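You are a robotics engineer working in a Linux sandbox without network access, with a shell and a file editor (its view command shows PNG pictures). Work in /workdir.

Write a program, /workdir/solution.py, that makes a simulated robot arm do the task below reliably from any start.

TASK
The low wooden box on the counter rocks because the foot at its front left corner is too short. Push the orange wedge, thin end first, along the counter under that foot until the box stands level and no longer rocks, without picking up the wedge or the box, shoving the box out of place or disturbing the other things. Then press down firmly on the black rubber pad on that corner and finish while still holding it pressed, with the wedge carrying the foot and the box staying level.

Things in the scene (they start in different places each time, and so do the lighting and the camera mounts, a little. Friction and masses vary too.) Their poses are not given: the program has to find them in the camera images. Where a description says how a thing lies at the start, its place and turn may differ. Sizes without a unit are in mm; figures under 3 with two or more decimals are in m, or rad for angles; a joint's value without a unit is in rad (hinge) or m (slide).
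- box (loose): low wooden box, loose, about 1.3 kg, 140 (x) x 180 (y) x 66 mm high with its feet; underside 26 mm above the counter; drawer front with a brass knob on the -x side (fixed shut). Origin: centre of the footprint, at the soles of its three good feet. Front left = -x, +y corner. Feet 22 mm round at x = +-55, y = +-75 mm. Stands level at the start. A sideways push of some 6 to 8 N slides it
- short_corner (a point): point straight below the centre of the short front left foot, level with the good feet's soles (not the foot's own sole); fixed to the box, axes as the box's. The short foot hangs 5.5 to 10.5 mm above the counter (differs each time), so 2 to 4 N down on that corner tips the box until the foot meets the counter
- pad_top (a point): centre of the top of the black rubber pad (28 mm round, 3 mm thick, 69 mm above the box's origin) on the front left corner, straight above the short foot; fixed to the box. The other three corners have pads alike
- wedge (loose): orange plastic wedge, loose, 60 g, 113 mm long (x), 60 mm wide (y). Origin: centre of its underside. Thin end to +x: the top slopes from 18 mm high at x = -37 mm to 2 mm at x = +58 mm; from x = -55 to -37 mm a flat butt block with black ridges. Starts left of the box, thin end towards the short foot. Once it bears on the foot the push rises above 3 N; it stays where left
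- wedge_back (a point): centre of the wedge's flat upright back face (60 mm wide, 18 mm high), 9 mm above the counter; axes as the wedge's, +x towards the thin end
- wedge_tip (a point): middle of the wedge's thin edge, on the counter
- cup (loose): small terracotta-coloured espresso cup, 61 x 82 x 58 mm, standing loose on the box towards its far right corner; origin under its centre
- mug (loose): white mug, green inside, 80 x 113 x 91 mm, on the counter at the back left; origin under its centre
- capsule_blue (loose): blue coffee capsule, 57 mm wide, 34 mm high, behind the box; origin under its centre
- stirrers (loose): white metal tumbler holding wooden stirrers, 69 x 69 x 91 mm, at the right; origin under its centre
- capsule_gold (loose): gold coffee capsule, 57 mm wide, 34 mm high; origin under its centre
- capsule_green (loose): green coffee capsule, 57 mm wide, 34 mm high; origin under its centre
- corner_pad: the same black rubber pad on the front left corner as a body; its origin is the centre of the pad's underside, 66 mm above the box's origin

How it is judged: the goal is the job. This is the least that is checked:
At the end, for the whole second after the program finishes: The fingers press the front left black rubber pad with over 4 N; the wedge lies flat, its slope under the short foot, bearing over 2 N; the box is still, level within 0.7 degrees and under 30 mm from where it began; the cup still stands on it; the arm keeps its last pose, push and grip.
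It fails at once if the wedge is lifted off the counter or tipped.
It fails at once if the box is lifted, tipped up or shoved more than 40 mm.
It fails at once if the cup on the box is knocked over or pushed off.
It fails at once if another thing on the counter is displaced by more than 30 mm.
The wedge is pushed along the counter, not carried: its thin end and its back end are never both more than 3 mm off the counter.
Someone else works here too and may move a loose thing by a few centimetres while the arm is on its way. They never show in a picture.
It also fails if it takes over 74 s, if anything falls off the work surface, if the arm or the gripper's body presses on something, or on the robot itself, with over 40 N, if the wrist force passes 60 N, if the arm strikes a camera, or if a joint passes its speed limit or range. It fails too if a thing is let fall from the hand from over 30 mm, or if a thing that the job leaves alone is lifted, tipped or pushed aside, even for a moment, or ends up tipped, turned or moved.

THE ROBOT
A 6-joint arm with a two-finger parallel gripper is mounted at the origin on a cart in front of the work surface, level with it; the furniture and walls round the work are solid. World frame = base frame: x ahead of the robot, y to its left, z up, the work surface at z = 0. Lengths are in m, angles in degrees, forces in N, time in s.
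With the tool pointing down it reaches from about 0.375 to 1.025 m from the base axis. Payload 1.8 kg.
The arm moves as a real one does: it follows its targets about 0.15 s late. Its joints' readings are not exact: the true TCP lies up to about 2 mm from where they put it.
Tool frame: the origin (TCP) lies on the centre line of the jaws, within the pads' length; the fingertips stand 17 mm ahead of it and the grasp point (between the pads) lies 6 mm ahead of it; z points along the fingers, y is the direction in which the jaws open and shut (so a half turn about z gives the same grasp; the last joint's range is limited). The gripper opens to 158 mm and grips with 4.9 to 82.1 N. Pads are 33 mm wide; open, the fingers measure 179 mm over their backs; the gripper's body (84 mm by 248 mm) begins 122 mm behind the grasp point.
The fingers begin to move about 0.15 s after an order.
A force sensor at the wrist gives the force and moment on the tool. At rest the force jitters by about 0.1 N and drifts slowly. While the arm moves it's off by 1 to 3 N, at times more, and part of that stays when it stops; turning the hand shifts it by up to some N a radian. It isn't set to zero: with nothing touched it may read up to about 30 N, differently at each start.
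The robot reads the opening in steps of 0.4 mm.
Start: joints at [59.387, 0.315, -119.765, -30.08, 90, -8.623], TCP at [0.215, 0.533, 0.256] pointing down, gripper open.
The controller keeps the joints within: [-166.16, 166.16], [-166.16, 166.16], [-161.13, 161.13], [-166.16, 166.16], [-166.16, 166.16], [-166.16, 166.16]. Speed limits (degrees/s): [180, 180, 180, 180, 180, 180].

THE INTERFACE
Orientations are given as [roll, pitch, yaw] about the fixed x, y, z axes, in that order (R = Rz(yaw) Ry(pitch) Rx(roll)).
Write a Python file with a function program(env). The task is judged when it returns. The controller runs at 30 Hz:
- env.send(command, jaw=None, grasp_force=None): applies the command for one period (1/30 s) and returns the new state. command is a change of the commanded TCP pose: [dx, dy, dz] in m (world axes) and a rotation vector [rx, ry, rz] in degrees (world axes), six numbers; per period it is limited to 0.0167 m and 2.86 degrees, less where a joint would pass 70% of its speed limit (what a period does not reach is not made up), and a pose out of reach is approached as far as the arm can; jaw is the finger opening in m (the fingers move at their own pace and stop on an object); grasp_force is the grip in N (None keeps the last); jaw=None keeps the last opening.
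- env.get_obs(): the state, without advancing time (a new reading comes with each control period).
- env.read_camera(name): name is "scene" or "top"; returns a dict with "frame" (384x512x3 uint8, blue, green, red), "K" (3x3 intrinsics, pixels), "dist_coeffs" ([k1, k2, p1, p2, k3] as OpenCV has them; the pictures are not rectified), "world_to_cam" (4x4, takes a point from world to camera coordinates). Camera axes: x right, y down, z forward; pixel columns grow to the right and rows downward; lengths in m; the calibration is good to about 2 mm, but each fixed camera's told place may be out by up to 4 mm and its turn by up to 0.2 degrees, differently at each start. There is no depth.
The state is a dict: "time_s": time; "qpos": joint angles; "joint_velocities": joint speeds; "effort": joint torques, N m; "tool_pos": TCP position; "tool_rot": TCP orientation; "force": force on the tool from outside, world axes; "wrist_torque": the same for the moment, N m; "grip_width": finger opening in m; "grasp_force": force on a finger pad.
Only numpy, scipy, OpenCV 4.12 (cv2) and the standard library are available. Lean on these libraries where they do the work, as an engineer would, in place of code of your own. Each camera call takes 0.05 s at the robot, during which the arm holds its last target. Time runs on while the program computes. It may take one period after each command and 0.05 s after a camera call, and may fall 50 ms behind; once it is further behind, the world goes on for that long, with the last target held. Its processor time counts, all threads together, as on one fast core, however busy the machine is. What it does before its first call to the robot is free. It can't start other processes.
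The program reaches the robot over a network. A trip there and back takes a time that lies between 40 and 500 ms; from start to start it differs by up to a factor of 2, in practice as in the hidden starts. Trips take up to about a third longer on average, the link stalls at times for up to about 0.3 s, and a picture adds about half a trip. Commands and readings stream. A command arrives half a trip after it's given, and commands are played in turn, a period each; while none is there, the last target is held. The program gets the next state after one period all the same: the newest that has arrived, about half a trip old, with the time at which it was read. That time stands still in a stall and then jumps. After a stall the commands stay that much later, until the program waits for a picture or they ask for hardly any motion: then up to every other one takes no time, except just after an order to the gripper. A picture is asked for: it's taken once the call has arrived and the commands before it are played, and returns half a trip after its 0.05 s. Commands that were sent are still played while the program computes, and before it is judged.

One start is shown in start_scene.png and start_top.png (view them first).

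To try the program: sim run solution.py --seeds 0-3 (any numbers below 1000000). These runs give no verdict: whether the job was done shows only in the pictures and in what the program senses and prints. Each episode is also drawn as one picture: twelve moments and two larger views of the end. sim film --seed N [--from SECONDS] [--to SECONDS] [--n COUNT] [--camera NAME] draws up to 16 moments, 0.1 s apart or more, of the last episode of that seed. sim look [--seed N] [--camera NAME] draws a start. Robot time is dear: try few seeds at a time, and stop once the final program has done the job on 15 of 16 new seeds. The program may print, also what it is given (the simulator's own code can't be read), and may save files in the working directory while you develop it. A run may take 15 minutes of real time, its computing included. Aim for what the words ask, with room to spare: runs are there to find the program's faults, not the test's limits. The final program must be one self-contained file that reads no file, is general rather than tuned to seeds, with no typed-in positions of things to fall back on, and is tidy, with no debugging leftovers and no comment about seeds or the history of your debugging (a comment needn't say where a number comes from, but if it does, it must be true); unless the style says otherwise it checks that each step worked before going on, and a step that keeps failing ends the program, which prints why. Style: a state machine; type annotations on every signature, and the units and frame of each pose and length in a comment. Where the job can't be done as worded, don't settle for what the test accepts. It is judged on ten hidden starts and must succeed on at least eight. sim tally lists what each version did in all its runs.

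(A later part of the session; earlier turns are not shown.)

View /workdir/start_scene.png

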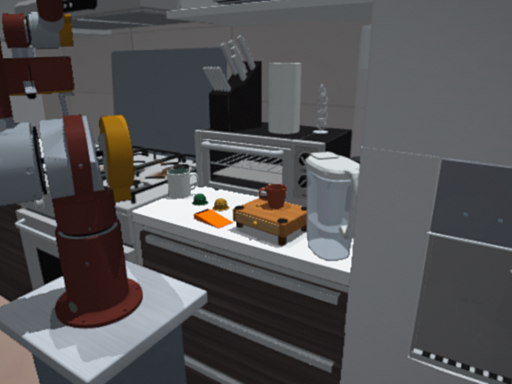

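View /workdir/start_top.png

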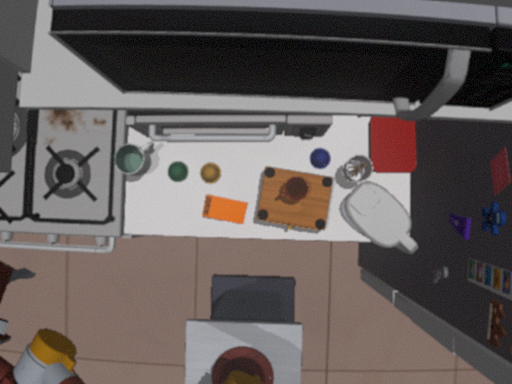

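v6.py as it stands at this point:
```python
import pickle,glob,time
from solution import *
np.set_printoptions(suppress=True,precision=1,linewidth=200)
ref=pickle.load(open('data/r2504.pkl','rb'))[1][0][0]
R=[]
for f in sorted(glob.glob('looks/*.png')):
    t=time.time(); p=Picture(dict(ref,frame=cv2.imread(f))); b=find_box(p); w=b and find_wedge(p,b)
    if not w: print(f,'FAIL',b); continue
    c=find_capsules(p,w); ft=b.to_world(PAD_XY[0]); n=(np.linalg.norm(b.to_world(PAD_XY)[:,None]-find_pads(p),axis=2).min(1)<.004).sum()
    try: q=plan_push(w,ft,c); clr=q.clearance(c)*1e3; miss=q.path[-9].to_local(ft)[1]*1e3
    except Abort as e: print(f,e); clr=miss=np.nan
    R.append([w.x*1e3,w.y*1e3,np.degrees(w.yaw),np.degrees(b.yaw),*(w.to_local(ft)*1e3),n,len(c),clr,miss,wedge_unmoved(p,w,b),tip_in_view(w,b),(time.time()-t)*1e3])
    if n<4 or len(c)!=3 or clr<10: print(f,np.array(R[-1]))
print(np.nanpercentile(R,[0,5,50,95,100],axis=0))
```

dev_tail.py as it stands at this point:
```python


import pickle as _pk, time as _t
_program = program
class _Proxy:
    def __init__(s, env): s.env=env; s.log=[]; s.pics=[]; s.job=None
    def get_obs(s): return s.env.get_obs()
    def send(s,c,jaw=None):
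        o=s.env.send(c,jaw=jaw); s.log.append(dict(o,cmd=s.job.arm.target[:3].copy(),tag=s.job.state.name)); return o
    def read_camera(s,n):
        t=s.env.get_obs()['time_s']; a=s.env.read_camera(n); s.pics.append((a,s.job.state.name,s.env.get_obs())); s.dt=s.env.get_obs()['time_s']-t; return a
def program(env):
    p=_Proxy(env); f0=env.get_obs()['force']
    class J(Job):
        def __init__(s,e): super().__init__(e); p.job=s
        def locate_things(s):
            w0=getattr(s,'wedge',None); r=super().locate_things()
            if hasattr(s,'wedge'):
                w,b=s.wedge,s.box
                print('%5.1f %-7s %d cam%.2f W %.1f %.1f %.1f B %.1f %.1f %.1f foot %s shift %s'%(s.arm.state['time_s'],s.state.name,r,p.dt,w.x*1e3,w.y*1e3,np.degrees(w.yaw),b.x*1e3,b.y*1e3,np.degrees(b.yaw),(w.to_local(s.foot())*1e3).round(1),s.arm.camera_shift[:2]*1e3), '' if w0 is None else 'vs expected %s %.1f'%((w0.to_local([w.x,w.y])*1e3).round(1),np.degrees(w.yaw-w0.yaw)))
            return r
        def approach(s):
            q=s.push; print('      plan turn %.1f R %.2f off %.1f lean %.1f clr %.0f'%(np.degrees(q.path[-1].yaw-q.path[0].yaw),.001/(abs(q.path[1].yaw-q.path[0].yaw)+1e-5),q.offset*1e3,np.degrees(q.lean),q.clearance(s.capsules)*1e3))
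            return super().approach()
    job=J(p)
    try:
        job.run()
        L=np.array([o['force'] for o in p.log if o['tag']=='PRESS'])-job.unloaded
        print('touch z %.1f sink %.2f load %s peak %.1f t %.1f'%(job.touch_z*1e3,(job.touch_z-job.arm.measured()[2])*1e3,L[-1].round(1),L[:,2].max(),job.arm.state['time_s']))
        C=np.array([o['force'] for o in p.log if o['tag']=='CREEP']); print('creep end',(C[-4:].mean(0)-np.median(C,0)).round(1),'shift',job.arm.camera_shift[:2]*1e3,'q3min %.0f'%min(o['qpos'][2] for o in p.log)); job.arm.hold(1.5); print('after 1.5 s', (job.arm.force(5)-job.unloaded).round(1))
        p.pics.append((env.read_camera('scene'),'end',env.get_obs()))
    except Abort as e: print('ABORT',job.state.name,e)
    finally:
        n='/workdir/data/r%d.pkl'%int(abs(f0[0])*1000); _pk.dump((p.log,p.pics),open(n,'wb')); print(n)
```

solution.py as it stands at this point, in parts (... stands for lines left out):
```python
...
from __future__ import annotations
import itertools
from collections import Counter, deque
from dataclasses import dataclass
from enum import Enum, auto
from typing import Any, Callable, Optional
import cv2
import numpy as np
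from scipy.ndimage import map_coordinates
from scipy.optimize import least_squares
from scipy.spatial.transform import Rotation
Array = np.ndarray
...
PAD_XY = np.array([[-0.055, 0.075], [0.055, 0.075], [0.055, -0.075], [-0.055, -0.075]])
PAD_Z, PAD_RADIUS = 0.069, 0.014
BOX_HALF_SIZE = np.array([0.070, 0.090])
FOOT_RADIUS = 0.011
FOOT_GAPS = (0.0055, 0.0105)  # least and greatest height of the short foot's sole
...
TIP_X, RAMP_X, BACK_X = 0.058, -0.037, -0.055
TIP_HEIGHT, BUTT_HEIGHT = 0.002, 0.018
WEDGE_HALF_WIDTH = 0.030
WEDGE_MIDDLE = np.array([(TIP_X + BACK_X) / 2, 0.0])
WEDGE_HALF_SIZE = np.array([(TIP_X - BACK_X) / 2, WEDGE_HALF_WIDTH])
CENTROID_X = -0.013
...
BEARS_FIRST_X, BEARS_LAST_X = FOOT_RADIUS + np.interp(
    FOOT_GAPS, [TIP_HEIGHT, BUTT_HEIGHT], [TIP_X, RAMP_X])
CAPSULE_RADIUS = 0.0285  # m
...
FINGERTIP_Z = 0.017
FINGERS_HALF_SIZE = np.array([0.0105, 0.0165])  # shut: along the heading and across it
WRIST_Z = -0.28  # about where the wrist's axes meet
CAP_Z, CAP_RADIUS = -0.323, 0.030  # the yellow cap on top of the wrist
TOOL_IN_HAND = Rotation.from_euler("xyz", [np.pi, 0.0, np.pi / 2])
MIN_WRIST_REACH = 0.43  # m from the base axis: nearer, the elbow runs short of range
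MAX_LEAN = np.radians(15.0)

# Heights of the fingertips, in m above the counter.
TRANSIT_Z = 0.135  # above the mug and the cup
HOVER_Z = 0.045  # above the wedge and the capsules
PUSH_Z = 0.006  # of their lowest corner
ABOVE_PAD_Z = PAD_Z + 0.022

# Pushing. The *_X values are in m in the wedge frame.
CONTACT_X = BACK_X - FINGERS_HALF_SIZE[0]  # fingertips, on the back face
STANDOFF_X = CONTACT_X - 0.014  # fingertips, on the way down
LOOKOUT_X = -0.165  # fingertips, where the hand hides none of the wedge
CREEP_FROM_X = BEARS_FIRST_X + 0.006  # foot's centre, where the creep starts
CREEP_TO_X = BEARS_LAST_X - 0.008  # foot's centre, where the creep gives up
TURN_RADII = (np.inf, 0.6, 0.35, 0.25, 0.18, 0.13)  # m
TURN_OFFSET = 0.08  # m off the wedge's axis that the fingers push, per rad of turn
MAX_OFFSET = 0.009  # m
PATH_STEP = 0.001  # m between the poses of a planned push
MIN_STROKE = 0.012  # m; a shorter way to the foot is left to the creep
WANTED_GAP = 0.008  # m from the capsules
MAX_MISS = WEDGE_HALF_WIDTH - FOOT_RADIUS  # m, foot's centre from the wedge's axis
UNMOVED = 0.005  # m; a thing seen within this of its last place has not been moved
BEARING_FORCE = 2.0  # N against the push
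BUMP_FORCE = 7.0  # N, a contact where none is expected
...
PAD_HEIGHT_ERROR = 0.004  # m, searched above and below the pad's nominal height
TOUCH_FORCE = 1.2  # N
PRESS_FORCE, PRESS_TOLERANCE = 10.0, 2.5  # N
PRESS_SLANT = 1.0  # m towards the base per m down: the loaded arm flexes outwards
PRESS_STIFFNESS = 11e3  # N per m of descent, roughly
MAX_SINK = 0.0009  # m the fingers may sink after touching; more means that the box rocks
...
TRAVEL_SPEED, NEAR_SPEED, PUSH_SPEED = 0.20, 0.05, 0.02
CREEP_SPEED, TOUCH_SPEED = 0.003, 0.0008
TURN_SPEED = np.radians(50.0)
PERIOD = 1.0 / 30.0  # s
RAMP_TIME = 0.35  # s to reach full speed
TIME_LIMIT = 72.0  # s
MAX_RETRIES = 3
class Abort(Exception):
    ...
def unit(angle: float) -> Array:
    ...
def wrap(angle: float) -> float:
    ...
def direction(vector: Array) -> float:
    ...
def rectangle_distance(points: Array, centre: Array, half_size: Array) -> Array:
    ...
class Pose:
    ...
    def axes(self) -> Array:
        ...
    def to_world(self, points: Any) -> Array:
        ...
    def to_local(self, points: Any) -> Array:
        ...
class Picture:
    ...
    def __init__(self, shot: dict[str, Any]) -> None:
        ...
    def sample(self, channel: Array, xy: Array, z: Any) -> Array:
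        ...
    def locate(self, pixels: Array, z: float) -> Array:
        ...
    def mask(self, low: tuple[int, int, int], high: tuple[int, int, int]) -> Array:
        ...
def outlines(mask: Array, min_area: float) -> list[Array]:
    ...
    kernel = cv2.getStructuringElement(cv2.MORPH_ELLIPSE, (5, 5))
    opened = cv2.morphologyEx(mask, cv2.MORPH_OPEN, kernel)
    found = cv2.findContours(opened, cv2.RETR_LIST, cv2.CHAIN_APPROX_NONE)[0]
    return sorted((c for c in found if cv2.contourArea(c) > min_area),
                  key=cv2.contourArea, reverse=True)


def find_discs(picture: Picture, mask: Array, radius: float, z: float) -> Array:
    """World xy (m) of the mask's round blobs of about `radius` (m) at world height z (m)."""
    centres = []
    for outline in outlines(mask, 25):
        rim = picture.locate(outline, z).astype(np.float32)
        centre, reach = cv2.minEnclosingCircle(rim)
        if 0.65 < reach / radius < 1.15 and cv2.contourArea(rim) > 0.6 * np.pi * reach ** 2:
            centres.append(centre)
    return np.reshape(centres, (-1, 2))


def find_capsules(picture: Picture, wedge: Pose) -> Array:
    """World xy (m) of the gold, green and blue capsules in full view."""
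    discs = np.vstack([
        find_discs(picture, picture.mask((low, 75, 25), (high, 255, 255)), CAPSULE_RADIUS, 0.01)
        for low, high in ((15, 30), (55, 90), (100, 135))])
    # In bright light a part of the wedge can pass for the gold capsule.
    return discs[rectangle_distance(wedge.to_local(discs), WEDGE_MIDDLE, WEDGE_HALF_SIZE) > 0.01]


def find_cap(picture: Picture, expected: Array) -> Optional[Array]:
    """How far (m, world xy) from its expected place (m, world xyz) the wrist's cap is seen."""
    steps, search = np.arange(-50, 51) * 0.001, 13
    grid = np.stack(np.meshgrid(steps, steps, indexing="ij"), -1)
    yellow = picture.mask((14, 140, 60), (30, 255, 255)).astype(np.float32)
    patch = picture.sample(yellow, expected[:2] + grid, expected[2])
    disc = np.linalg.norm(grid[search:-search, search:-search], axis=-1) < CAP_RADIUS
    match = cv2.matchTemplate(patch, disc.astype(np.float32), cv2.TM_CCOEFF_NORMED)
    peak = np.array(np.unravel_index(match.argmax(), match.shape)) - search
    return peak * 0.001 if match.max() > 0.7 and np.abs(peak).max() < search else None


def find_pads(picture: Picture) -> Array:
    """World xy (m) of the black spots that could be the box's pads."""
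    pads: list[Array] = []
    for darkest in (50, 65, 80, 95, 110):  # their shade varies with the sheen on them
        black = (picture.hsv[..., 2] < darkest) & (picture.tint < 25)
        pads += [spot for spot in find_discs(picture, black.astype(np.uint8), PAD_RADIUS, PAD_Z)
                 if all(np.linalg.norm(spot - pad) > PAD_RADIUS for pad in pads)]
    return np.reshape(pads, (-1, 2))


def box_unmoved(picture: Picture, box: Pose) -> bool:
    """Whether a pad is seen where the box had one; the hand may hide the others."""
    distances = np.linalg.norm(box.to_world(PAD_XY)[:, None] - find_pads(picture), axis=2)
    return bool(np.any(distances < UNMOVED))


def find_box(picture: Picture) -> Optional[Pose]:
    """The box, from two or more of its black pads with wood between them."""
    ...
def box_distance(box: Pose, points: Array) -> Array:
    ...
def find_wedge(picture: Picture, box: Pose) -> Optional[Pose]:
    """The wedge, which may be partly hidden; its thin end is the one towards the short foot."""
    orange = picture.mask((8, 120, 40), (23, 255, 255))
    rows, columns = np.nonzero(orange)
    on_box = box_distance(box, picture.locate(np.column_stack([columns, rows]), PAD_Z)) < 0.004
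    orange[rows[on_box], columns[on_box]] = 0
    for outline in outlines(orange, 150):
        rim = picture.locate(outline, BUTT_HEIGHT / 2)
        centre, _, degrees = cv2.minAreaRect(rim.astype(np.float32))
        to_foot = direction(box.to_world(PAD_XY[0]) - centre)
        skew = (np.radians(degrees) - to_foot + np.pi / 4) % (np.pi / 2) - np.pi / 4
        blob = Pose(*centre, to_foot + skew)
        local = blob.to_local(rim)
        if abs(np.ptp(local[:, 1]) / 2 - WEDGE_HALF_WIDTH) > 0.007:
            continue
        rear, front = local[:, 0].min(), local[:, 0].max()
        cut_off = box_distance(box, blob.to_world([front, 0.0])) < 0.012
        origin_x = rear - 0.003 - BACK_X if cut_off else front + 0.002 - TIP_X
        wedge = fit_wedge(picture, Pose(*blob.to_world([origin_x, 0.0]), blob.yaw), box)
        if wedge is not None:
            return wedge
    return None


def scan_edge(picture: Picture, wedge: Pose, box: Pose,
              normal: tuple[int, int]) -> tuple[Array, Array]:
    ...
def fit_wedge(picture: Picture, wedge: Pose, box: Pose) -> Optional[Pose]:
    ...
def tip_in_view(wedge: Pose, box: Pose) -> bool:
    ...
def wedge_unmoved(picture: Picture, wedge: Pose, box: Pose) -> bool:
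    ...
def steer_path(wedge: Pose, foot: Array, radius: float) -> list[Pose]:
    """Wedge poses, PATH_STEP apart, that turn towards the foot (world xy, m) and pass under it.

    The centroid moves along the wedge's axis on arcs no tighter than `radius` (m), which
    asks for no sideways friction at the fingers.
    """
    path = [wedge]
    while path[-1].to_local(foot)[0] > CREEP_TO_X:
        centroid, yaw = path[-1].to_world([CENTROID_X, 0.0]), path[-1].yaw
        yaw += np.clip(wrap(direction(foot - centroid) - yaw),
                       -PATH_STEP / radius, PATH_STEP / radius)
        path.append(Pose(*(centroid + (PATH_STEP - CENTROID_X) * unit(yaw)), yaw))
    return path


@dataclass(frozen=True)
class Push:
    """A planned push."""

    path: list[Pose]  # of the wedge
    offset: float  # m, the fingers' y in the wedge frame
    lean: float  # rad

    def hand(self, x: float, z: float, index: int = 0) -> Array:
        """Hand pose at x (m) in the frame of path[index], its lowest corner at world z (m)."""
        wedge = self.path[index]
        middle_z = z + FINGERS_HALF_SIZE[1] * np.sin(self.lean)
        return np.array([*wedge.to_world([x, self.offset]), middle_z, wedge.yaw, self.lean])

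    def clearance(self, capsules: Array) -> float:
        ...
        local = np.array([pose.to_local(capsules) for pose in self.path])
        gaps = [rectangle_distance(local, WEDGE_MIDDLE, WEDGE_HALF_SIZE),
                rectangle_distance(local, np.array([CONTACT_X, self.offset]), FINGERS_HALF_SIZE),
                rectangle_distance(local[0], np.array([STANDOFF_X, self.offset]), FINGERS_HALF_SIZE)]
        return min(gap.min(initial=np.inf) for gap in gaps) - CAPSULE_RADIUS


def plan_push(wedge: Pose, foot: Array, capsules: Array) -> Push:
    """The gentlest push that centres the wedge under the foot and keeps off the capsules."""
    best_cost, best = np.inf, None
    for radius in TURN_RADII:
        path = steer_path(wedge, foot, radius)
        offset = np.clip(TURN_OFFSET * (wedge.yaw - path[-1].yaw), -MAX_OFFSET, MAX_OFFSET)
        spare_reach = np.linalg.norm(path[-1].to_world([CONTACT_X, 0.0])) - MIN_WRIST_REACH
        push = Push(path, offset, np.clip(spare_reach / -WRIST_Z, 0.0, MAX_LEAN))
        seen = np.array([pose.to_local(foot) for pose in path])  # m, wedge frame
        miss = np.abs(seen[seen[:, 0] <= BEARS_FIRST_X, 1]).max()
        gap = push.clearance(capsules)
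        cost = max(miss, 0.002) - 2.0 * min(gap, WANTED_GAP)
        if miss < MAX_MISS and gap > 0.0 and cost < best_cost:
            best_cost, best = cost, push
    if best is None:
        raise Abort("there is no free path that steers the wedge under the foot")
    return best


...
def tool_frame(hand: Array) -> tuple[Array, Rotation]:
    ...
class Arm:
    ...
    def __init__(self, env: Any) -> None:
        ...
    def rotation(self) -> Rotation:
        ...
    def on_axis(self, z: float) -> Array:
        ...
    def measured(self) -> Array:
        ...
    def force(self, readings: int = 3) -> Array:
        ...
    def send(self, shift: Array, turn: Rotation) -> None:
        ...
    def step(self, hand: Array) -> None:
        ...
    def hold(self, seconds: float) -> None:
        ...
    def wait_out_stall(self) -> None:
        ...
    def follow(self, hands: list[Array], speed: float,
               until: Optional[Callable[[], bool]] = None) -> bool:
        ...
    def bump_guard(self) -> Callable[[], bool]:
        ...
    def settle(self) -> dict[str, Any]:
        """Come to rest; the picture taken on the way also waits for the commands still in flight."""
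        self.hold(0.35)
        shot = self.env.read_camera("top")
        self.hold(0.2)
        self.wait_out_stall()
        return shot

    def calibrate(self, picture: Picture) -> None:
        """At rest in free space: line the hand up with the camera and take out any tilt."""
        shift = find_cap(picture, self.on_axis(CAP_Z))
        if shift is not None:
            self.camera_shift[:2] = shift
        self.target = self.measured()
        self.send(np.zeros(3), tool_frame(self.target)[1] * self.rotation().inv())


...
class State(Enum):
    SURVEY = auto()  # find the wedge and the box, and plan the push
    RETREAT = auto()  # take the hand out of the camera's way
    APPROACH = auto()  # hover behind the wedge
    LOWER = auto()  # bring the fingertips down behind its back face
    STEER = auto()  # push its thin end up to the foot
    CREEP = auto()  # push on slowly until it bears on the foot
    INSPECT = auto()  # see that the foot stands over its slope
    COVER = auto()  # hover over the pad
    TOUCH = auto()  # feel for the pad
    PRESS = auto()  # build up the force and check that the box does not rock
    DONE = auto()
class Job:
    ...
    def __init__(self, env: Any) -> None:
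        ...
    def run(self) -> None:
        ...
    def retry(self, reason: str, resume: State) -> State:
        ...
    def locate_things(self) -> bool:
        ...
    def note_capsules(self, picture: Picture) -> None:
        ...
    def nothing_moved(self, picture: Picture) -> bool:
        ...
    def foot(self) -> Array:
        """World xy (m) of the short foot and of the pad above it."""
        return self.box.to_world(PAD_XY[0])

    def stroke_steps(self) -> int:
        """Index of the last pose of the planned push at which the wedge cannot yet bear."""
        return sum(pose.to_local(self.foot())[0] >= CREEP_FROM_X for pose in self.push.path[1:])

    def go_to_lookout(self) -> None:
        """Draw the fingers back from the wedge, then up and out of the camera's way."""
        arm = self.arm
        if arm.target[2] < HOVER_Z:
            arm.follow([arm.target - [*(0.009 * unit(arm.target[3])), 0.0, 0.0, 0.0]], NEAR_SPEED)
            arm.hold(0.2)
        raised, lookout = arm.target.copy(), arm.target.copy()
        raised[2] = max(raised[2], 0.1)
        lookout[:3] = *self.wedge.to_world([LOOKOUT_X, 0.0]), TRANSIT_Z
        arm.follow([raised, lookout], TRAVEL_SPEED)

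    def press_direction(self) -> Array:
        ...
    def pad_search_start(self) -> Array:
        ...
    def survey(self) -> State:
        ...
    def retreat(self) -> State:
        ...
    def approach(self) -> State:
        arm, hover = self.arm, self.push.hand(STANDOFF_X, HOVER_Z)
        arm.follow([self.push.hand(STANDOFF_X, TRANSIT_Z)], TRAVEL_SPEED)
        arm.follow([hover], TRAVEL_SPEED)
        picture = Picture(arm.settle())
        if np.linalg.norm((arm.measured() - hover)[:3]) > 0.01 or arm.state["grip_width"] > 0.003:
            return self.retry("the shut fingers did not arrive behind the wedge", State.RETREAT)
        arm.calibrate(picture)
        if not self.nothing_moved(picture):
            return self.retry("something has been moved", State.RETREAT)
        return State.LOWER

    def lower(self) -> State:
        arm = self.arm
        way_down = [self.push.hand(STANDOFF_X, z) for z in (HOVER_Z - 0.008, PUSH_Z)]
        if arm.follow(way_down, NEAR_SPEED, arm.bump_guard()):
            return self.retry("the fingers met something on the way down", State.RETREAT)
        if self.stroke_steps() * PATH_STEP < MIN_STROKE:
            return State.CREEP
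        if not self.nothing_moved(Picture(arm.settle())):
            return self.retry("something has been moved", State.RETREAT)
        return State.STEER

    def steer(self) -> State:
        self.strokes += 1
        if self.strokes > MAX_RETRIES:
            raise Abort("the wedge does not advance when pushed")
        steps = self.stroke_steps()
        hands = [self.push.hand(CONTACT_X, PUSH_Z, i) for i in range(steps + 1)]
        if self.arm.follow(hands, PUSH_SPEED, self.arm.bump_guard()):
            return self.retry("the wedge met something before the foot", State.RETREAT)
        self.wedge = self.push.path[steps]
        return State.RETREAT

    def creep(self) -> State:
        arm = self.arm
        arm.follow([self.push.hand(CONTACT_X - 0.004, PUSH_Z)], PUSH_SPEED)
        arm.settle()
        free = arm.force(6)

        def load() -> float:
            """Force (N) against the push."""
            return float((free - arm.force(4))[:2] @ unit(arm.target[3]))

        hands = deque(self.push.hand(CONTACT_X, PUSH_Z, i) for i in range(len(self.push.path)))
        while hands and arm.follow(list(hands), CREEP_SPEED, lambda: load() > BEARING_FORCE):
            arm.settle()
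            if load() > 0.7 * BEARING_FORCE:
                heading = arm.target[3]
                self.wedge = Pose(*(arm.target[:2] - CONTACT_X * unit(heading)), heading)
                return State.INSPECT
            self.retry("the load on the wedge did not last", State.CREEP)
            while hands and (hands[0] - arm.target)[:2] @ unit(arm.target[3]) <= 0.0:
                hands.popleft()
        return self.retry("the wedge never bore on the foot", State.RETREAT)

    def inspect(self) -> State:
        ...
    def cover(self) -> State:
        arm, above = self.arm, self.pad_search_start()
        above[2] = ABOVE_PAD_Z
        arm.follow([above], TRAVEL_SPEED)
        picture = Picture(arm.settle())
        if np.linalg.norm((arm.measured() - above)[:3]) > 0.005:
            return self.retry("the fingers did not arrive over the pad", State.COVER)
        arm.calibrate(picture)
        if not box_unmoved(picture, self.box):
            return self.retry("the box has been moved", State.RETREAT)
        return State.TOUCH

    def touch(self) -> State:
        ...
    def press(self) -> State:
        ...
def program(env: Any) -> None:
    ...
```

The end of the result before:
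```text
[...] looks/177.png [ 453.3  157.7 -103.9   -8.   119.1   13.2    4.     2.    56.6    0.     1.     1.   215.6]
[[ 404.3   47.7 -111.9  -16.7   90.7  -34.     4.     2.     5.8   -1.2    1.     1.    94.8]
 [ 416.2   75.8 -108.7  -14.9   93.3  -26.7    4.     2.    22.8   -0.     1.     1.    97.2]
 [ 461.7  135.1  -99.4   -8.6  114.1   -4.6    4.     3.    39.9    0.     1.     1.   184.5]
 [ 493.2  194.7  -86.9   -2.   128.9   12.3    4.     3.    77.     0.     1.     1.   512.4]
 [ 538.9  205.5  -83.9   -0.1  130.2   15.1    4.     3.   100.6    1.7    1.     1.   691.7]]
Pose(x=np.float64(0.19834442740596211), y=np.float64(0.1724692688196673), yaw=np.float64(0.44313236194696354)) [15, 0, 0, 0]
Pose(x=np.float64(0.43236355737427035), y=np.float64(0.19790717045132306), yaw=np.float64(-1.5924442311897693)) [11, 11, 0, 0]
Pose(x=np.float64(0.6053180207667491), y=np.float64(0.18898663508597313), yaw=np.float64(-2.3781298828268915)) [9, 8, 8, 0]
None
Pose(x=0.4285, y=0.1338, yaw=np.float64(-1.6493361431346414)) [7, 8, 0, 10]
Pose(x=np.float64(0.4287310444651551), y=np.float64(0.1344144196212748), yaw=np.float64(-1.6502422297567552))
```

```bash
cd /workdir; cat > v7.py <<'E'
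import pickle,sys
from solution import *
np.set_printoptions(suppress=True,precision=3,linewidth=200)
ref=pickle.load(open('data/r2504.pkl','rb'))[1][0][0]; L=[]
for s in sys.argv[1:]:
    im=cv2.imread(f'looks/{s}.png'); p=Picture(dict(ref,frame=im)); b=find_box(p); w=find_wedge(p,b); c=find_capsules(p,w)
    print(s,w.to_local(b.to_world(PAD_XY[0])),w.to_local(c).tolist())
    L.append(cv2.resize(im[125:255,100:360],None,fx=2.3,fy=2.3,interpolation=cv2.INTER_CUBIC))
cv2.imwrite('a.png',np.hstack([np.vstack(L[i:i+4]) for i in range(0,len(L),4)]))
E
python3 v7.py 108 124 140 137 169 122 100 102 116 121 125 133
```

View /workdir/a.png

```text
108 [0.11  0.007] [[-0.11658502443007292, -0.01653301169524197], [0.02365839960352109, 0.09050061676389716], [0.3044602931534063, 0.1748320991971697]]
124 [ 0.097 -0.015] [[0.02320890727985805, 0.10061663412717588], [-0.1126637852059893, -0.015420950946345633], [0.31171189054904486, 0.12441826114871936]]
140 [0.111 0.003] [[-0.11488572134035982, 0.00798308091531242], [-0.09776446964824777, 0.08333853225422702], [0.231263218252597, 0.19355433572812644]]
137 [0.114 0.01 ] [[-0.04523282639546547, 0.09846252376869048], [-0.121565873004956, 0.023281187877368503], [0.2645789945227149, 0.2219950253865732]]
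169 [ 0.124 -0.006] [[-0.12122416980005928, -0.027150083180063154], [0.3321710427428264, 0.14565337274397547]]
122 [ 0.122 -0.021] [[-0.12245017092767363, 0.049345949690529224], [0.32600930303662085, 0.1835501629917349]]
100 [ 0.123 -0.014] [[-0.03472802233293874, 0.09595490855710842], [0.2502207849179269, 0.15501818931769387]]
102 [ 0.123 -0.027] [[-0.04222922657538321, 0.12313087238838061], [0.32196194848585397, 0.1290778679126374]]
116 [ 0.105 -0.002] [[-0.050746397882479775, 0.11198407463943517], [0.017786278738950386, 0.14894960370144938]]
121 [ 0.11  -0.003] [[0.03599122873114236, 0.1375142464135691], [0.2892547412606116, 0.1705856533933681]]
125 [ 0.121 -0.009] [[-0.08903742746460748, -0.09575590532545418], [0.2835113111947493, 0.2253753525173926]]
133 [ 0.125 -0.002] [[-0.07063192213897826, 0.10155530549002782], [0.3274822961749974, 0.17001183743968107]]
```

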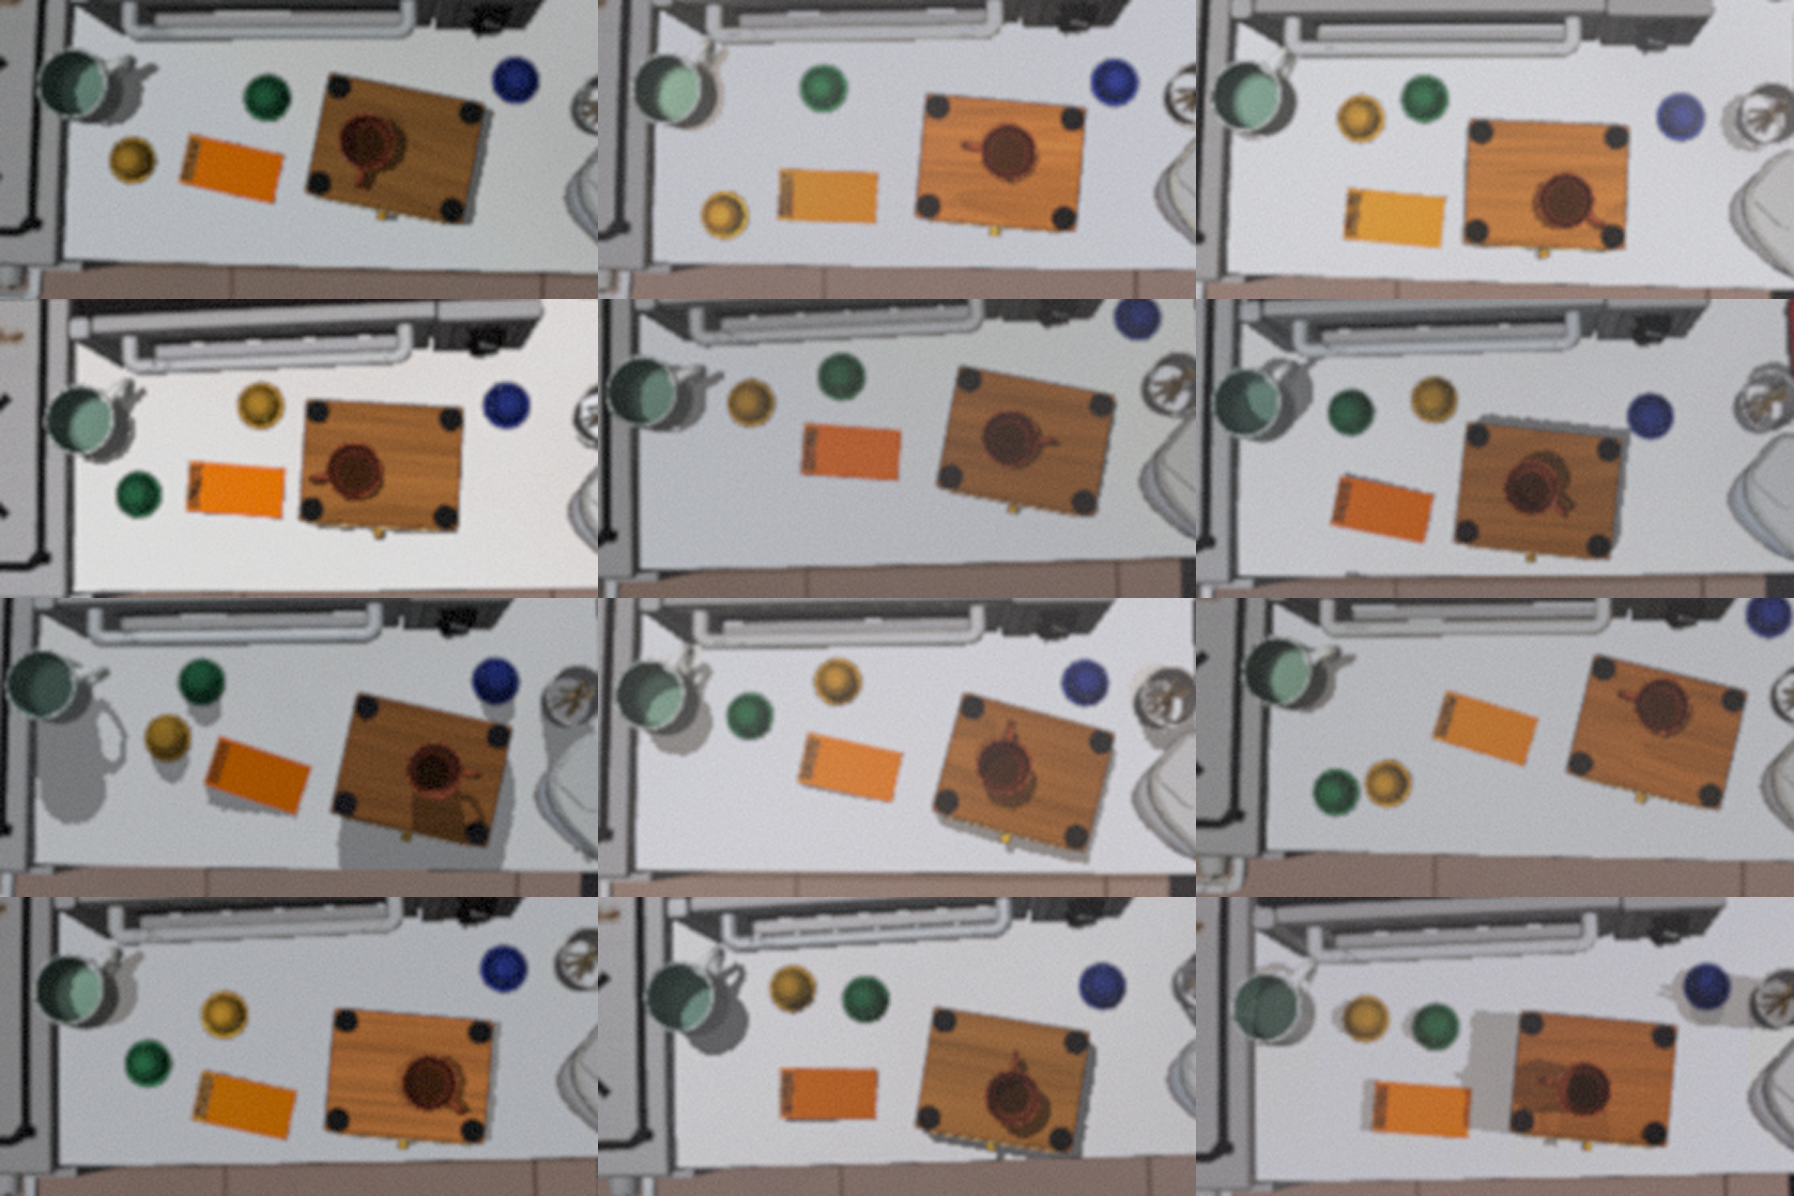

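```bash
cd /workdir; python3 - <<'E'
import pickle
from solution import *
np.set_printoptions(suppress=True,precision=3,linewidth=200)
ref=pickle.load(open('data/r2504.pkl','rb'))[1][0][0]
for s in [100,102,116,121,122,125,133,169,171,173]:
    p=Picture(dict(ref,frame=cv2.imread(f'looks/{s}.png'))); out=[]
    for k,(lo,hi) in enumerate(((15, 30), (55, 90), (100, 135))):
        for o in outlines(p.mask((lo,75,25),(hi,255,255)),60):
            rim=p.locate(o,.01).astype(np.float32); c,r=cv2.minEnclosingCircle(rim)
            if .4<c[0]<.68 and -.3<c[1]<.3 and r<.045: out.append((k,round(r/.0285,2),round(cv2.contourArea(rim)/np.pi/r/r,2)))
    print(s,out)
E
```

```text
100 [(0, 0.96, 0.86), (2, 0.87, 0.67)]
102 [(0, 0.94, 0.88), (1, 0.78, 0.58), (2, 0.89, 0.87)]
116 [(0, 0.97, 0.92), (1, 0.66, 0.8)]
121 [(0, 0.91, 0.89), (1, 0.61, 0.77), (2, 0.87, 0.89)]
122 [(0, 0.94, 0.91), (2, 0.87, 0.71)]
125 [(0, 0.94, 0.91), (1, 0.63, 0.74), (2, 0.9, 0.89)]
133 [(0, 0.94, 0.88), (1, 0.53, 0.74), (2, 0.87, 0.91)]
169 [(0, 0.98, 0.9), (1, 0.59, 0.77), (2, 0.95, 0.89)]
171 [(0, 0.95, 0.9), (1, 0.62, 0.69), (2, 0.91, 0.7)]
173 [(0, 0.93, 0.89), (2, 0.87, 0.65)]
```

```bash
cd /workdir; python3 - <<'E'
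import pickle
from solution import *
np.set_printoptions(suppress=True,precision=3,linewidth=200)
for s in [100,102,116,121,122,125,133,169,171,173]:
    im=cv2.GaussianBlur(cv2.imread(f'looks/{s}.png'),(3,3),.6); h=cv2.cvtColor(im,cv2.COLOR_BGR2HSV); f=im.astype(int)
    m=((f[...,1]>1.25*f[...,2])&(f[...,1]>f[...,0])&(f[...,1]>20)).astype(np.uint8); m[:,:155]=0;m[:,300:]=0;m[:130]=0;m[240:]=0
    m=cv2.erode(m,np.ones((3,3)))
    print(s,m.sum(),np.percentile(h[m>0],[5,50,95],axis=0).T.tolist())
E
```

```text
100 114 [[69.0, 71.0, 72.0], [62.0, 77.5, 90.0], [87.0, 100.0, 113.0]]
102 180 [[70.0, 72.0, 74.0], [62.0, 90.5, 108.0], [64.0, 78.0, 94.0]]
116 221 [[68.0, 70.0, 72.0], [61.0, 85.0, 106.0], [77.0, 93.0, 115.0]]
121 158 [[70.0, 72.5, 74.15], [63.85, 87.5, 100.0], [64.0, 78.0, 90.0]]
122 99 [[68.0, 70.0, 72.0], [60.8, 74.0, 85.0], [72.0, 83.0, 91.1]]
125 145 [[68.0, 70.0, 72.0], [58.2, 84.0, 106.0], [65.0, 78.0, 99.0]]
133 151 [[68.0, 70.0, 72.0], [60.5, 79.0, 92.5], [76.0, 87.0, 98.0]]
169 190 [[69.0, 70.0, 72.0], [61.45, 79.0, 100.54999999999998], [86.0, 97.0, 122.54999999999998]]
171 137 [[69.0, 71.0, 73.0], [61.0, 86.0, 99.19999999999999], [67.0, 80.0, 93.0]]
173 135 [[66.0, 69.0, 70.0], [58.7, 74.0, 89.3], [83.0, 93.0, 105.3]]
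```

```bash
cd /workdir; cat > edit4.py <<'E'
s=open('solution.py').read()
def between(a,b,new):
    global s
    i=s.index(a); j=s.index(b,i); s=s[:i]+new+s[j:]
def rep(a,b):
    global s
    assert s.count(a)==1,a; s=s.replace(a,b)
between('def find_discs','    # In bright light','''def find_discs(picture: Picture, masks: list[Array], radius: float, z: float) -> Array:
    """World xy (m) of the round blobs of about `radius` (m) at world height z (m).

    A blob that shows in several of the masks is taken from the first.
    """
    centres: list[Array] = []
    for outline in itertools.chain.from_iterable(outlines(mask, 25) for mask in masks):
        rim = picture.locate(outline, z).astype(np.float32)
        centre, reach = cv2.minEnclosingCircle(rim)
        is_disc = 0.65 < reach / radius < 1.15 and cv2.contourArea(rim) > 0.6 * np.pi * reach ** 2
        if is_disc and all(np.linalg.norm(other - centre) > radius for other in centres):
            centres.append(np.array(centre))
    return np.reshape(centres, (-1, 2))


def find_capsules(picture: Picture, wedge: Pose) -> Array:
    """World xy (m) of the gold, green and blue capsules in full view."""
    masks = [picture.mask((low, palest, 20), (high, 255, 255))
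             for palest in (40, 75) for low, high in ((15, 30), (55, 90), (100, 135))]
    discs = find_discs(picture, masks, CAPSULE_RADIUS, 0.003)
''')
between('    pads: list[Array]','\n\ndef box_unmoved','''    # Their shade varies with the sheen on them.
    masks = [((picture.hsv[..., 2] < lightest) & (picture.tint < 25)).astype(np.uint8)
             for lightest in (50, 65, 80, 95, 110)]
    return find_discs(picture, masks, PAD_RADIUS, PAD_Z)
''')
rep('(14, 140, 60)','(14, 100, 60)')
rep('''        to_foot = direction(box.to_world(PAD_XY[0]) - centre)
''','''        if np.linalg.norm(foot - centre) > 0.2 or box.to_local(centre)[1] < BOX_HALF_SIZE[1]:
            continue
        to_foot = direction(foot - centre)
''')
rep('''    orange = picture.mask((8, 120''','''    foot = box.to_world(PAD_XY[0])
    orange = picture.mask((8, 100''')
rep('''    """The wedge, which may be partly hidden; its thin end is the one towards the short foot."""''',
    '''    """The wedge, left of the box and maybe partly under it, thin end towards the short foot."""''')
rep('box_distance(box, blob.to_world([front, 0.0])) < 0.012','box_distance(box, rim).min() < 0.012')
rep('STANDOFF_X = CONTACT_X - 0.014  # fingertips, on the way down\n','STANDOFFS = np.linspace(0.014, 0.003, 23)  # m from the back face, to choose from for going down\n')
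rep('0.18, 0.13)','0.18, 0.13, 0.10)')
rep('HOVER_Z = 0.045','HOVER_Z = 0.050')
rep('''    lean: float  # rad
''','''    standoff: float  # m from the back face at which they go down
    lean: float  # rad
''')
between('    def hand(self, x','def plan_push','''    def hand(self, z: float, gap: float = 0.0, index: int = 0) -> Array:
        """Hand pose `gap` (m) behind the wedge at path[index], lowest corner at world z (m)."""
        wedge = self.path[index]
        xy = wedge.to_world([CONTACT_X - gap, self.offset])
        return np.array([*xy, z + FINGERS_HALF_SIZE[1] * np.sin(self.lean), wedge.yaw, self.lean])

    def clearance(self, capsules: Array) -> float:
        """Least gap (m) from the wedge and the fingers to the capsules (world xy, m)."""
        local = np.array([pose.to_local(capsules) for pose in self.path])
        wedge = rectangle_distance(local, WEDGE_MIDDLE, WEDGE_HALF_SIZE).min(initial=np.inf)
        return min(wedge - CAPSULE_RADIUS, finger_clearance(local, 0.0, self.offset),
                   finger_clearance(local[0], self.standoff, self.offset))


def finger_clearance(capsules: Array, gap: float, offset: float) -> float:
    """Least distance (m) to capsules from fingers `gap` behind the wedge; m, wedge frame."""
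    fingers = np.array([CONTACT_X - gap, offset])
    distances = rectangle_distance(capsules, fingers, FINGERS_HALF_SIZE)
    return distances.min(initial=np.inf) - CAPSULE_RADIUS


''')
rep('''        push = Push(path, offset, np.clip''','''        # With a capsule close behind, the fingers go down midway between it and the wedge.
        standoff = max(STANDOFFS, key=lambda gap: min(
            gap, finger_clearance(wedge.to_local(capsules), gap, offset) + 0.001))
        push = Push(path, offset, standoff, np.clip''')
rep('''        gap = push.clearance(capsules)
        cost = max(miss, 0.002) - 2.0 * min(gap, WANTED_GAP)
        if miss < MAX_MISS and gap > 0.0''','''        room = push.clearance(capsules)
        cost = max(miss, 0.002) - 2.0 * min(room, WANTED_GAP)
        if miss < MAX_MISS and room > 0.0''')
rep('''    def calibrate(self, picture: Picture) -> None:
        """At rest in free space: line the hand up with the camera and take out any tilt."""
''','''    def calibrate(self, picture: Picture) -> bool:
        """At rest in free space: take out any tilt; True if also lined up with the camera."""
''')
rep('''self.rotation().inv())
''','''self.rotation().inv())
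        return shift is not None
''')
between('    def go_to_lookout','        raised, lookout','''    def back_off(self) -> None:
        """Draw the fingers straight back from the wedge, so that they do not drag it up."""
        arm = self.arm
        arm.follow([arm.target - [*(0.009 * unit(arm.target[3])), 0.0, 0.0, 0.0]], NEAR_SPEED)
        arm.hold(0.2)

    def go_to_lookout(self) -> None:
        """Take the hand up and out of the camera's way."""
        arm = self.arm
''')
rep('''        arm, hover = self.arm, self.push.hand(STANDOFF_X, HOVER_Z)
        arm.follow([self.push.hand(STANDOFF_X, TRANSIT_Z)], TRAVEL_SPEED)
''','''        arm, push = self.arm, self.push
        hover = push.hand(HOVER_Z, push.standoff)
        arm.follow([push.hand(TRANSIT_Z, push.standoff)], TRAVEL_SPEED)
''')
rep('''        arm.calibrate(picture)
        if not self.nothing''','''        if not arm.calibrate(picture) and push.standoff < STANDOFFS[0]:
            return self.retry("cannot place the hand well enough for a tight gap", State.RETREAT)
        if not self.nothing''')
rep('''        arm = self.arm
        way_down = [self.push.hand(STANDOFF_X, z) for z in (HOVER_Z - 0.008, PUSH_Z)]
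        if arm.follow(way_down, NEAR_SPEED, arm.bump_guard()):''','''        arm, push = self.arm, self.push
        way_down = [push.hand(z, push.standoff) for z in (HOVER_Z - 0.008, PUSH_Z)]
        speed = PUSH_SPEED if push.standoff < STANDOFFS[0] else NEAR_SPEED
        if arm.follow(way_down, speed, arm.bump_guard()):''')
rep('self.push.hand(CONTACT_X, PUSH_Z, i) for i in range(steps','self.push.hand(PUSH_Z, index=i) for i in range(steps')
rep('''        self.wedge = self.push.path[steps]
''','''        self.back_off()
        self.wedge = self.push.path[steps]
''')
rep('self.push.hand(CONTACT_X - 0.004, PUSH_Z)','self.push.hand(PUSH_Z, STANDOFFS[-1])')
rep('self.push.hand(CONTACT_X, PUSH_Z, i)','self.push.hand(PUSH_Z, index=i)')
rep('''                return State.INSPECT
            self''','''                self.back_off()
                return State.INSPECT
            self''')
rep('''        return self.retry("the wedge never bore''','''        self.back_off()
        return self.retry("the wedge never bore''')
open('solution.py','w').write(s)
d=open('dev_tail.py').read()
d=d.replace("clr %.0f'%(np","clr %.1f stand %.1f'%(np").replace("q.clearance(s.capsules)*1e3))","q.clearance(s.capsules)*1e3,q.standoff*1e3))")
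open('dev_tail.py','w').write(d)
E
python3 edit4.py; python3 v6.py; cat > v8.py <<'E'
import pickle,glob
from solution import *
n=bad=0
for f in sorted(glob.glob('data/r*.pkl')):
    w=None
    for a,t,o in pickle.load(open(f,'rb'))[1]:
        if t=='end': continue
        p=Picture(a); n+=1
        if t in('SURVEY','INSPECT'):
            b=find_box(p); w1=b and find_wedge(p,b)
            if not w1: print(f,t,'fail'); continue
            w=w1; c=find_capsules(p,w)
            if len(c)!=3: print(f,t,c.round(3).tolist())
            plan_push(w,b.to_world(PAD_XY[0]),c)
        elif t in('APPROACH','LOWER','COVER') and w:
            cap=find_cap(p,o['tool_pos']+Rotation.from_euler('xyz',o['tool_rot'],degrees=True).apply([0,0,CAP_Z]))
            c=find_capsules(p,w); far=np.array([np.linalg.norm(x-[w.x,w.y]) for x in c])
            if cap is None or not box_unmoved(p,b) or (t!='COVER' and tip_in_view(w,b) and not wedge_unmoved(p,w,b)) or len(c)>3: print(f,t,cap,box_unmoved(p,b),wedge_unmoved(p,w,b),c)
print(n)
E
python3 v8.py
```

```text
looks/108.png [ 493.9  133.3 -103.3  -12.3  110.     7.     4.     3.     6.2    0.     1.     1.   134.6]
looks/113.png [ 483.5  116.2 -106.1   -8.3  112.    -5.5    4.     4.    25.1   -0.     1.     1.    93.3]
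looks/116.png [436.3 172.7 -96.3  -3.1 105.2  -2.2   4.    4.   53.6  -0.    1.    1.  131.3]
looks/119.png [ 463.7  179.7 -101.6  -12.5  114.     4.3    4.     4.    26.9    0.     1.     1.   392. ]
looks/121.png [ 445.4  188.3 -102.2   -6.8  110.4   -3.1    4.     4.    46.    -0.     1.     1.   134.6]
looks/122.png [512.2 107.3 -94.8 -11.6 122.4 -20.9   4.    4.   13.1  -0.    1.    1.  156.5]
looks/124.png [468.3 129.3 -95.4  -3.8  96.9 -15.    4.    3.    4.8  -0.    1.    1.  337.4]
looks/125.png [ 538.9   65.  -107.5  -14.5  121.3   -9.     4.     4.    46.3    0.     1.     1.   137.9]
looks/134.png [427.4  97.6 -99.4  -3.8 121.4  -2.2   4.    4.   29.2   0.    1.    1.  245.2]
looks/138.png [475.3 133.9 -99.3  -2.1 117.9   6.6   4.    4.   29.4   0.    1.    1.  111.8]
looks/139.png [ 457.6  147.8 -100.5  -16.7  120.6   -8.9    4.     4.    55.3    0.     1.     1.   203.6]
looks/140.png [ 483.5  101.9 -109.1  -13.2  111.2    2.5    4.     3.     5.5   -0.     1.     1.   173.5]
looks/142.png [416.3  80.6 -94.6  -2.  102.2 -10.8   4.    4.  100.5  -0.    1.    1.  146.6]
looks/143.png [480.9 131.1 -96.   -5.5 104.6 -15.8   4.    4.   37.4   0.    1.    1.  263.6]
looks/144.png [ 461.9  140.  -104.1  -14.   129.2    4.1    4.     4.    51.8    0.     1.     1.   262.9]
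looks/153.png [450.2 131.4 -86.6  -3.7 103.2 -29.9   4.    4.   48.1   0.    1.    1.  109.8]
looks/158.png [ 473.9  136.9 -104.8   -8.6  105.4   -5.6    4.     4.    36.3    0.     1.     1.   117.7]
looks/165.png [462.  141.7 -83.9  -2.1  95.  -11.6   4.    4.   75.7   0.    1.    1.   97.3]
looks/169.png [461.6 134.8 -92.7  -5.9 123.7  -5.6   4.    4.   10.1   0.    1.    1.  101.8]
looks/173.png [475.  158.7 -92.1  -8.8 118.4 -23.6   4.    4.   30.5   0.    1.    1.  161.6]
[[ 404.3   47.7 -111.9  -16.7   90.7  -34.     4.     3.     4.8   -1.2    1.     1.    88.4]
 [ 416.2   75.8 -108.7  -14.9   93.3  -26.7    4.     3.    10.3   -0.     1.     1.    92.8]
 [ 461.7  135.1  -99.4   -8.6  114.1   -4.6    4.     3.    37.2    0.     1.     1.   149.7]
 [ 493.2  194.7  -86.9   -2.   128.9   12.3    4.     4.    72.7    0.     1.     1.   386.1]
 [ 538.9  205.5  -83.9   -0.1  130.2   15.1    4.     4.   101.8    1.7    1.     1.   553.9]]
data/r110.pkl INSPECT fail
data/r110.pkl INSPECT fail
data/r110.pkl INSPECT fail
data/r110.pkl INSPECT fail
data/r1784.pkl SURVEY [[0.589, 0.188], [0.59, 0.108], [0.595, 0.327], [0.607, -0.201]]
data/r1784.pkl SURVEY [[0.59, 0.188], [0.589, 0.109], [0.593, 0.326], [0.607, -0.201]]
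data/r1784.pkl SURVEY [[0.589, 0.187], [0.589, 0.108], [0.595, 0.328], [0.607, -0.201]]
data/r1784.pkl SURVEY [[0.589, 0.188], [0.59, 0.108], [0.593, 0.325], [0.607, -0.201]]
data/r2762.pkl SURVEY [[0.595, 0.114], [0.608, -0.2]]
data/r2762.pkl INSPECT [[0.595, 0.114], [0.608, -0.2]]
data/r2766.pkl SURVEY [[0.598, 0.194], [0.598, 0.33], [0.597, 0.098], [0.604, -0.194]]
data/r2766.pkl SURVEY [[0.598, 0.194], [0.596, 0.326], [0.597, 0.098], [0.604, -0.194]]
data/r2766.pkl SURVEY [[0.598, 0.194], [0.597, 0.33], [0.597, 0.098], [0.603, -0.194]]
75
```

```bash
cd /workdir; sed -i 's/box.to_local(centre)\[1\] < BOX_HALF_SIZE\[1\]/box.to_local(centre)[1] < 0.0/' solution.py; python3 v8.py | grep -v "SURVEY \[\["
cat solution.py dev_tail.py > dev.py; sim run dev.py --seeds 6-10,124
```

```text
data/r110.pkl INSPECT fail
data/r110.pkl INSPECT fail
data/r110.pkl INSPECT fail
data/r110.pkl INSPECT fail
data/r2762.pkl INSPECT [[0.595, 0.114], [0.608, -0.2]]
75
seed 6: ran (50.37 s)
  peaks (forces smoothed over 0.04 s; joint_speed as a share of its limit): {'wrist_N': 8.03, 'joint_speed': 0.27}
  printed:
      0.7 SURVEY  1 cam0.27 W 479.0 125.8 -96.4 B 490.1 -70.9 -9.6 foot [116.3 -17.7] shift [0. 0.] 
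          plan turn -10.2 R 0.35 off 9.0 lean 9.7 clr 56.6 stand 14.0
     13.8 SURVEY  1 cam0.26 W 464.3 63.4 -106.6 B 490.4 -70.7 -9.8 foot [53.1 -0.2] shift [0. 1.] vs expected [1.1 0.6] 0.0
          plan turn 0.0 R 100.00 off 0.0 lean 9.9 clr 60.8 stand 14.0
     35.9 INSPECT 1 cam0.26 W 453.2 27.7 -107.7 B 490.0 -71.8 -9.3 foot [17.4 -0.1] shift [-1.  1.] vs expected [ 0.6 -0.4] -1.1
    Done: the wedge carries the foot and the pad is held with 7.8 N.
    touch z 68.3 sink 0.13 load [-1.8  0.4  7.8] peak 7.8 t 47.2
    creep end [ 0.2 -0.1  0. ] shift [0. 1.] q3min -150
    after 1.5 s [-1.9  0.4  7.8]
    /workdir/data/r2766.pkl
seed 7: ran (47.32 s, 0.49 s of it while the program computed)
  peaks (forces smoothed over 0.04 s; joint_speed as a share of its limit): {'wrist_N': 8.21, 'joint_speed': 0.24}
  printed:
      0.7 SURVEY  1 cam0.26 W 490.3 140.1 -96.7 B 493.4 -29.6 -11.8 foot [ 88.6 -25.3] shift [0. 0.] 
          plan turn -17.0 R 0.13 off 9.0 lean 14.5 clr 36.6 stand 14.0
     12.8 SURVEY  1 cam0.31 W 476.9 105.6 -112.9 B 493.2 -29.8 -11.8 foot [55.4 -0.7] shift [-1.  2.] vs expected [-0.  -0.3] 0.1
          plan turn 0.0 R 100.00 off 0.0 lean 14.5 clr 40.5 stand 14.0
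     29.0 INSPECT 1 cam0.27 W 470.0 88.2 -113.6 B 493.2 -30.0 -11.4 foot [37.3 -1. ] shift [0. 2.] vs expected [-0.4  0.4] -0.6
    Done: the wedge carries the foot and the pad is held with 8.0 N.
    touch z 68.3 sink 0.54 load [0.8 0.4 8. ] peak 8.0 t 44.2
    creep end [ 0.1 -0.6  0.2] shift [0. 1.] q3min -146
    after 1.5 s [1.2 0.4 7.1]
    /workdir/data/r1484.pkl
seed 8: ran (39.45 s, 0.68 s of it while the program computed)
  peaks (forces smoothed over 0.04 s; joint_speed as a share of its limit): {'wrist_N': 4.05, 'joint_speed': 0.27}
  printed:
      0.8 SURVEY  1 cam0.32 W 437.3 222.7 -100.1 B 476.6 36.9 -3.6 foot [107.6   8.1] shift [0. 0.] 
          plan turn 4.8 R 0.60 off -6.7 lean 8.9 clr 38.7 stand 14.0
     13.1 SURVEY  1 cam0.33 W 431.4 170.1 -94.8 B 476.7 37.0 -3.5 foot [55.1 -0.5] shift [0. 1.] vs expected [-0.1 -0. ] 0.5
          plan turn 0.0 R 100.00 off 0.0 lean 8.8 clr 41.5 stand 14.0
     35.1 INSPECT 0 cam0.32 W 428.4 134.5 -94.8 B 476.7 37.0 -3.5 foot [19.4 -0.5] shift [-1.  1.] vs expected [0. 0.] 0.0
    INSPECT: cannot see both the wedge and the box; going on from INSPECT
     36.1 INSPECT 0 cam0.29 W 428.4 134.5 -94.8 B 476.7 37.0 -3.5 foot [19.4 -0.5] shift [-1.  1.] vs expected [0. 0.] 0.0
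    INSPECT: cannot see both the wedge and the box; going on from INSPECT
     37.0 INSPECT 0 cam0.31 W 428.4 134.5 -94.8 B 476.7 37.0 -3.5 foot [19.4 -0.5] shift [-1.  1.] vs expected [0. 0.] 0.0
    INSPECT: cannot see both the wedge and the box; going on from INSPECT
     38.0 INSPECT 0 cam0.30 W 428.4 134.5 -94.8 B 476.7 37.0 -3.5 foot [19.4 -0.5] shift [-1.  1.] vs expected [0. 0.] 0.0
    ABORT INSPECT cannot see both the wedge and the box
    /workdir/data/r110.pkl
seed 9: ran (51.72 s, 0.1 s of it while the program computed)
  peaks (forces smoothed over 0.04 s; joint_speed as a share of its limit): {'wrist_N': 8.5, 'joint_speed': 0.29}
  printed:
      0.8 SURVEY  1 cam0.33 W 455.4 94.0 -101.7 B 479.5 -107.8 -3.5 foot [126.4  -0.6] shift [0. 0.] 
          plan turn 0.0 R 100.00 off 0.0 lean 3.6 clr 47.0 stand 14.0
     14.5 SURVEY  1 cam0.32 W 441.2 22.8 -101.9 B 479.6 -107.8 -3.5 foot [53.8 -0.9] shift [5. 4.] vs expected [0.6 0.5] -0.2
          plan turn 0.0 R 100.00 off 0.0 lean 3.6 clr 87.4 stand 14.0
     34.2 INSPECT 1 cam0.32 W 434.1 -5.9 -102.3 B 479.7 -108.1 -3.4 foot [24.5  0.5] shift [5. 3.] vs expected [ 0.5 -1. ] -0.4
    Done: the wedge carries the foot and the pad is held with 8.3 N.
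    touch z 68.3 sink 0.46 load [-0.3  0.1  8.2] peak 8.5 t 48.5
    creep end [ 0.2  0.3 -0.9] shift [5. 4.] q3min -151
    after 1.5 s [0.1 0.1 7.5]
    /workdir/data/r2759.pkl
seed 10: ran (50.73 s, 0.97 s of it while the program computed)
  peaks (forces smoothed over 0.04 s; joint_speed as a share of its limit): {'wrist_N': 8.45, 'joint_speed': 0.28}
  printed:
      0.7 SURVEY  1 cam0.29 W 468.0 111.3 -104.4 B 479.0 -88.7 -13.4 foot [116.9   4.2] shift [0. 0.] 
          plan turn 2.0 R 0.60 off -2.8 lean 7.1 clr 55.8 stand 14.0
     14.2 SURVEY  1 cam0.28 W 455.6 51.1 -102.4 B 479.3 -88.7 -13.4 foot [55.5 -0.5] shift [1. 3.] vs expected [-0.6  0.7] 0.1
          plan turn 0.0 R 100.00 off 0.0 lean 7.3 clr 64.7 stand 14.0
     33.3 INSPECT 1 cam0.39 W 449.4 25.6 -103.0 B 479.2 -89.5 -12.8 foot [30.6 -0.3] shift [1. 2.] vs expected [-0.7 -0.6] -0.6
    Done: the wedge carries the foot and the pad is held with 8.0 N.
    touch z 68.3 sink 0.41 load [-0.4  1.5  8. ] peak 8.2 t 47.5
    creep end [ 0.2  0.2 -0.8] shift [1. 3.] q3min -150
    after 1.5 s [-0.1  1.6  7.3]
    /workdir/data/r1784.pkl
seed 124: ran (51.28 s, 0.74 s of it while the program computed)
  peaks (forces smoothed over 0.04 s; joint_speed as a share of its limit): {'wrist_N': 8.28, 'joint_speed': 0.25}
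  printed:
      0.7 SURVEY  1 cam0.29 W 505.8 142.6 -95.1 B 530.0 -32.0 -3.7 foot [ 98.1 -17.3] shift [0. 0.] 
          plan turn -11.3 R 0.25 off 9.0 lean 15.0 clr 4.7 stand 5.5
     14.5 SURVEY  1 cam0.29 W 493.5 99.3 -105.6 B 530.0 -32.0 -3.7 foot [54.6  1.2] shift [5. 2.] vs expected [ 0.1 -2.1] -0.2
          plan turn 0.0 R 100.00 off 0.0 lean 15.0 clr 38.5 stand 14.0
     34.1 INSPECT 1 cam0.31 W 485.8 72.4 -105.7 B 529.2 -32.3 -3.7 foot [27.2  0.7] shift [5. 1.] vs expected [-0.6 -0.2] -0.1
    Done: the wedge carries the foot and the pad is held with 7.9 N.
    touch z 68.3 sink 0.42 load [0.7 2.  8. ] peak 8.2 t 48.1
    creep end [-0.3 -0.1  0.3] shift [4. 2.] q3min -147
    after 1.5 s [1.  2.  7.2]
    /workdir/data/r3606.pkl
seed 6 drawn, picture: /workdir/pics/film_23_6.png
seed 7 drawn, picture: /workdir/pics/film_23_7.png
seed 8 drawn, picture: /workdir/pics/film_23_8.png
seed 9 drawn, picture: /workdir/pics/film_23_9.png
seed 10 drawn, picture: /workdir/pics/film_23_10.png
seed 124 drawn, picture: /workdir/pics/film_23_124.png
6 run
```

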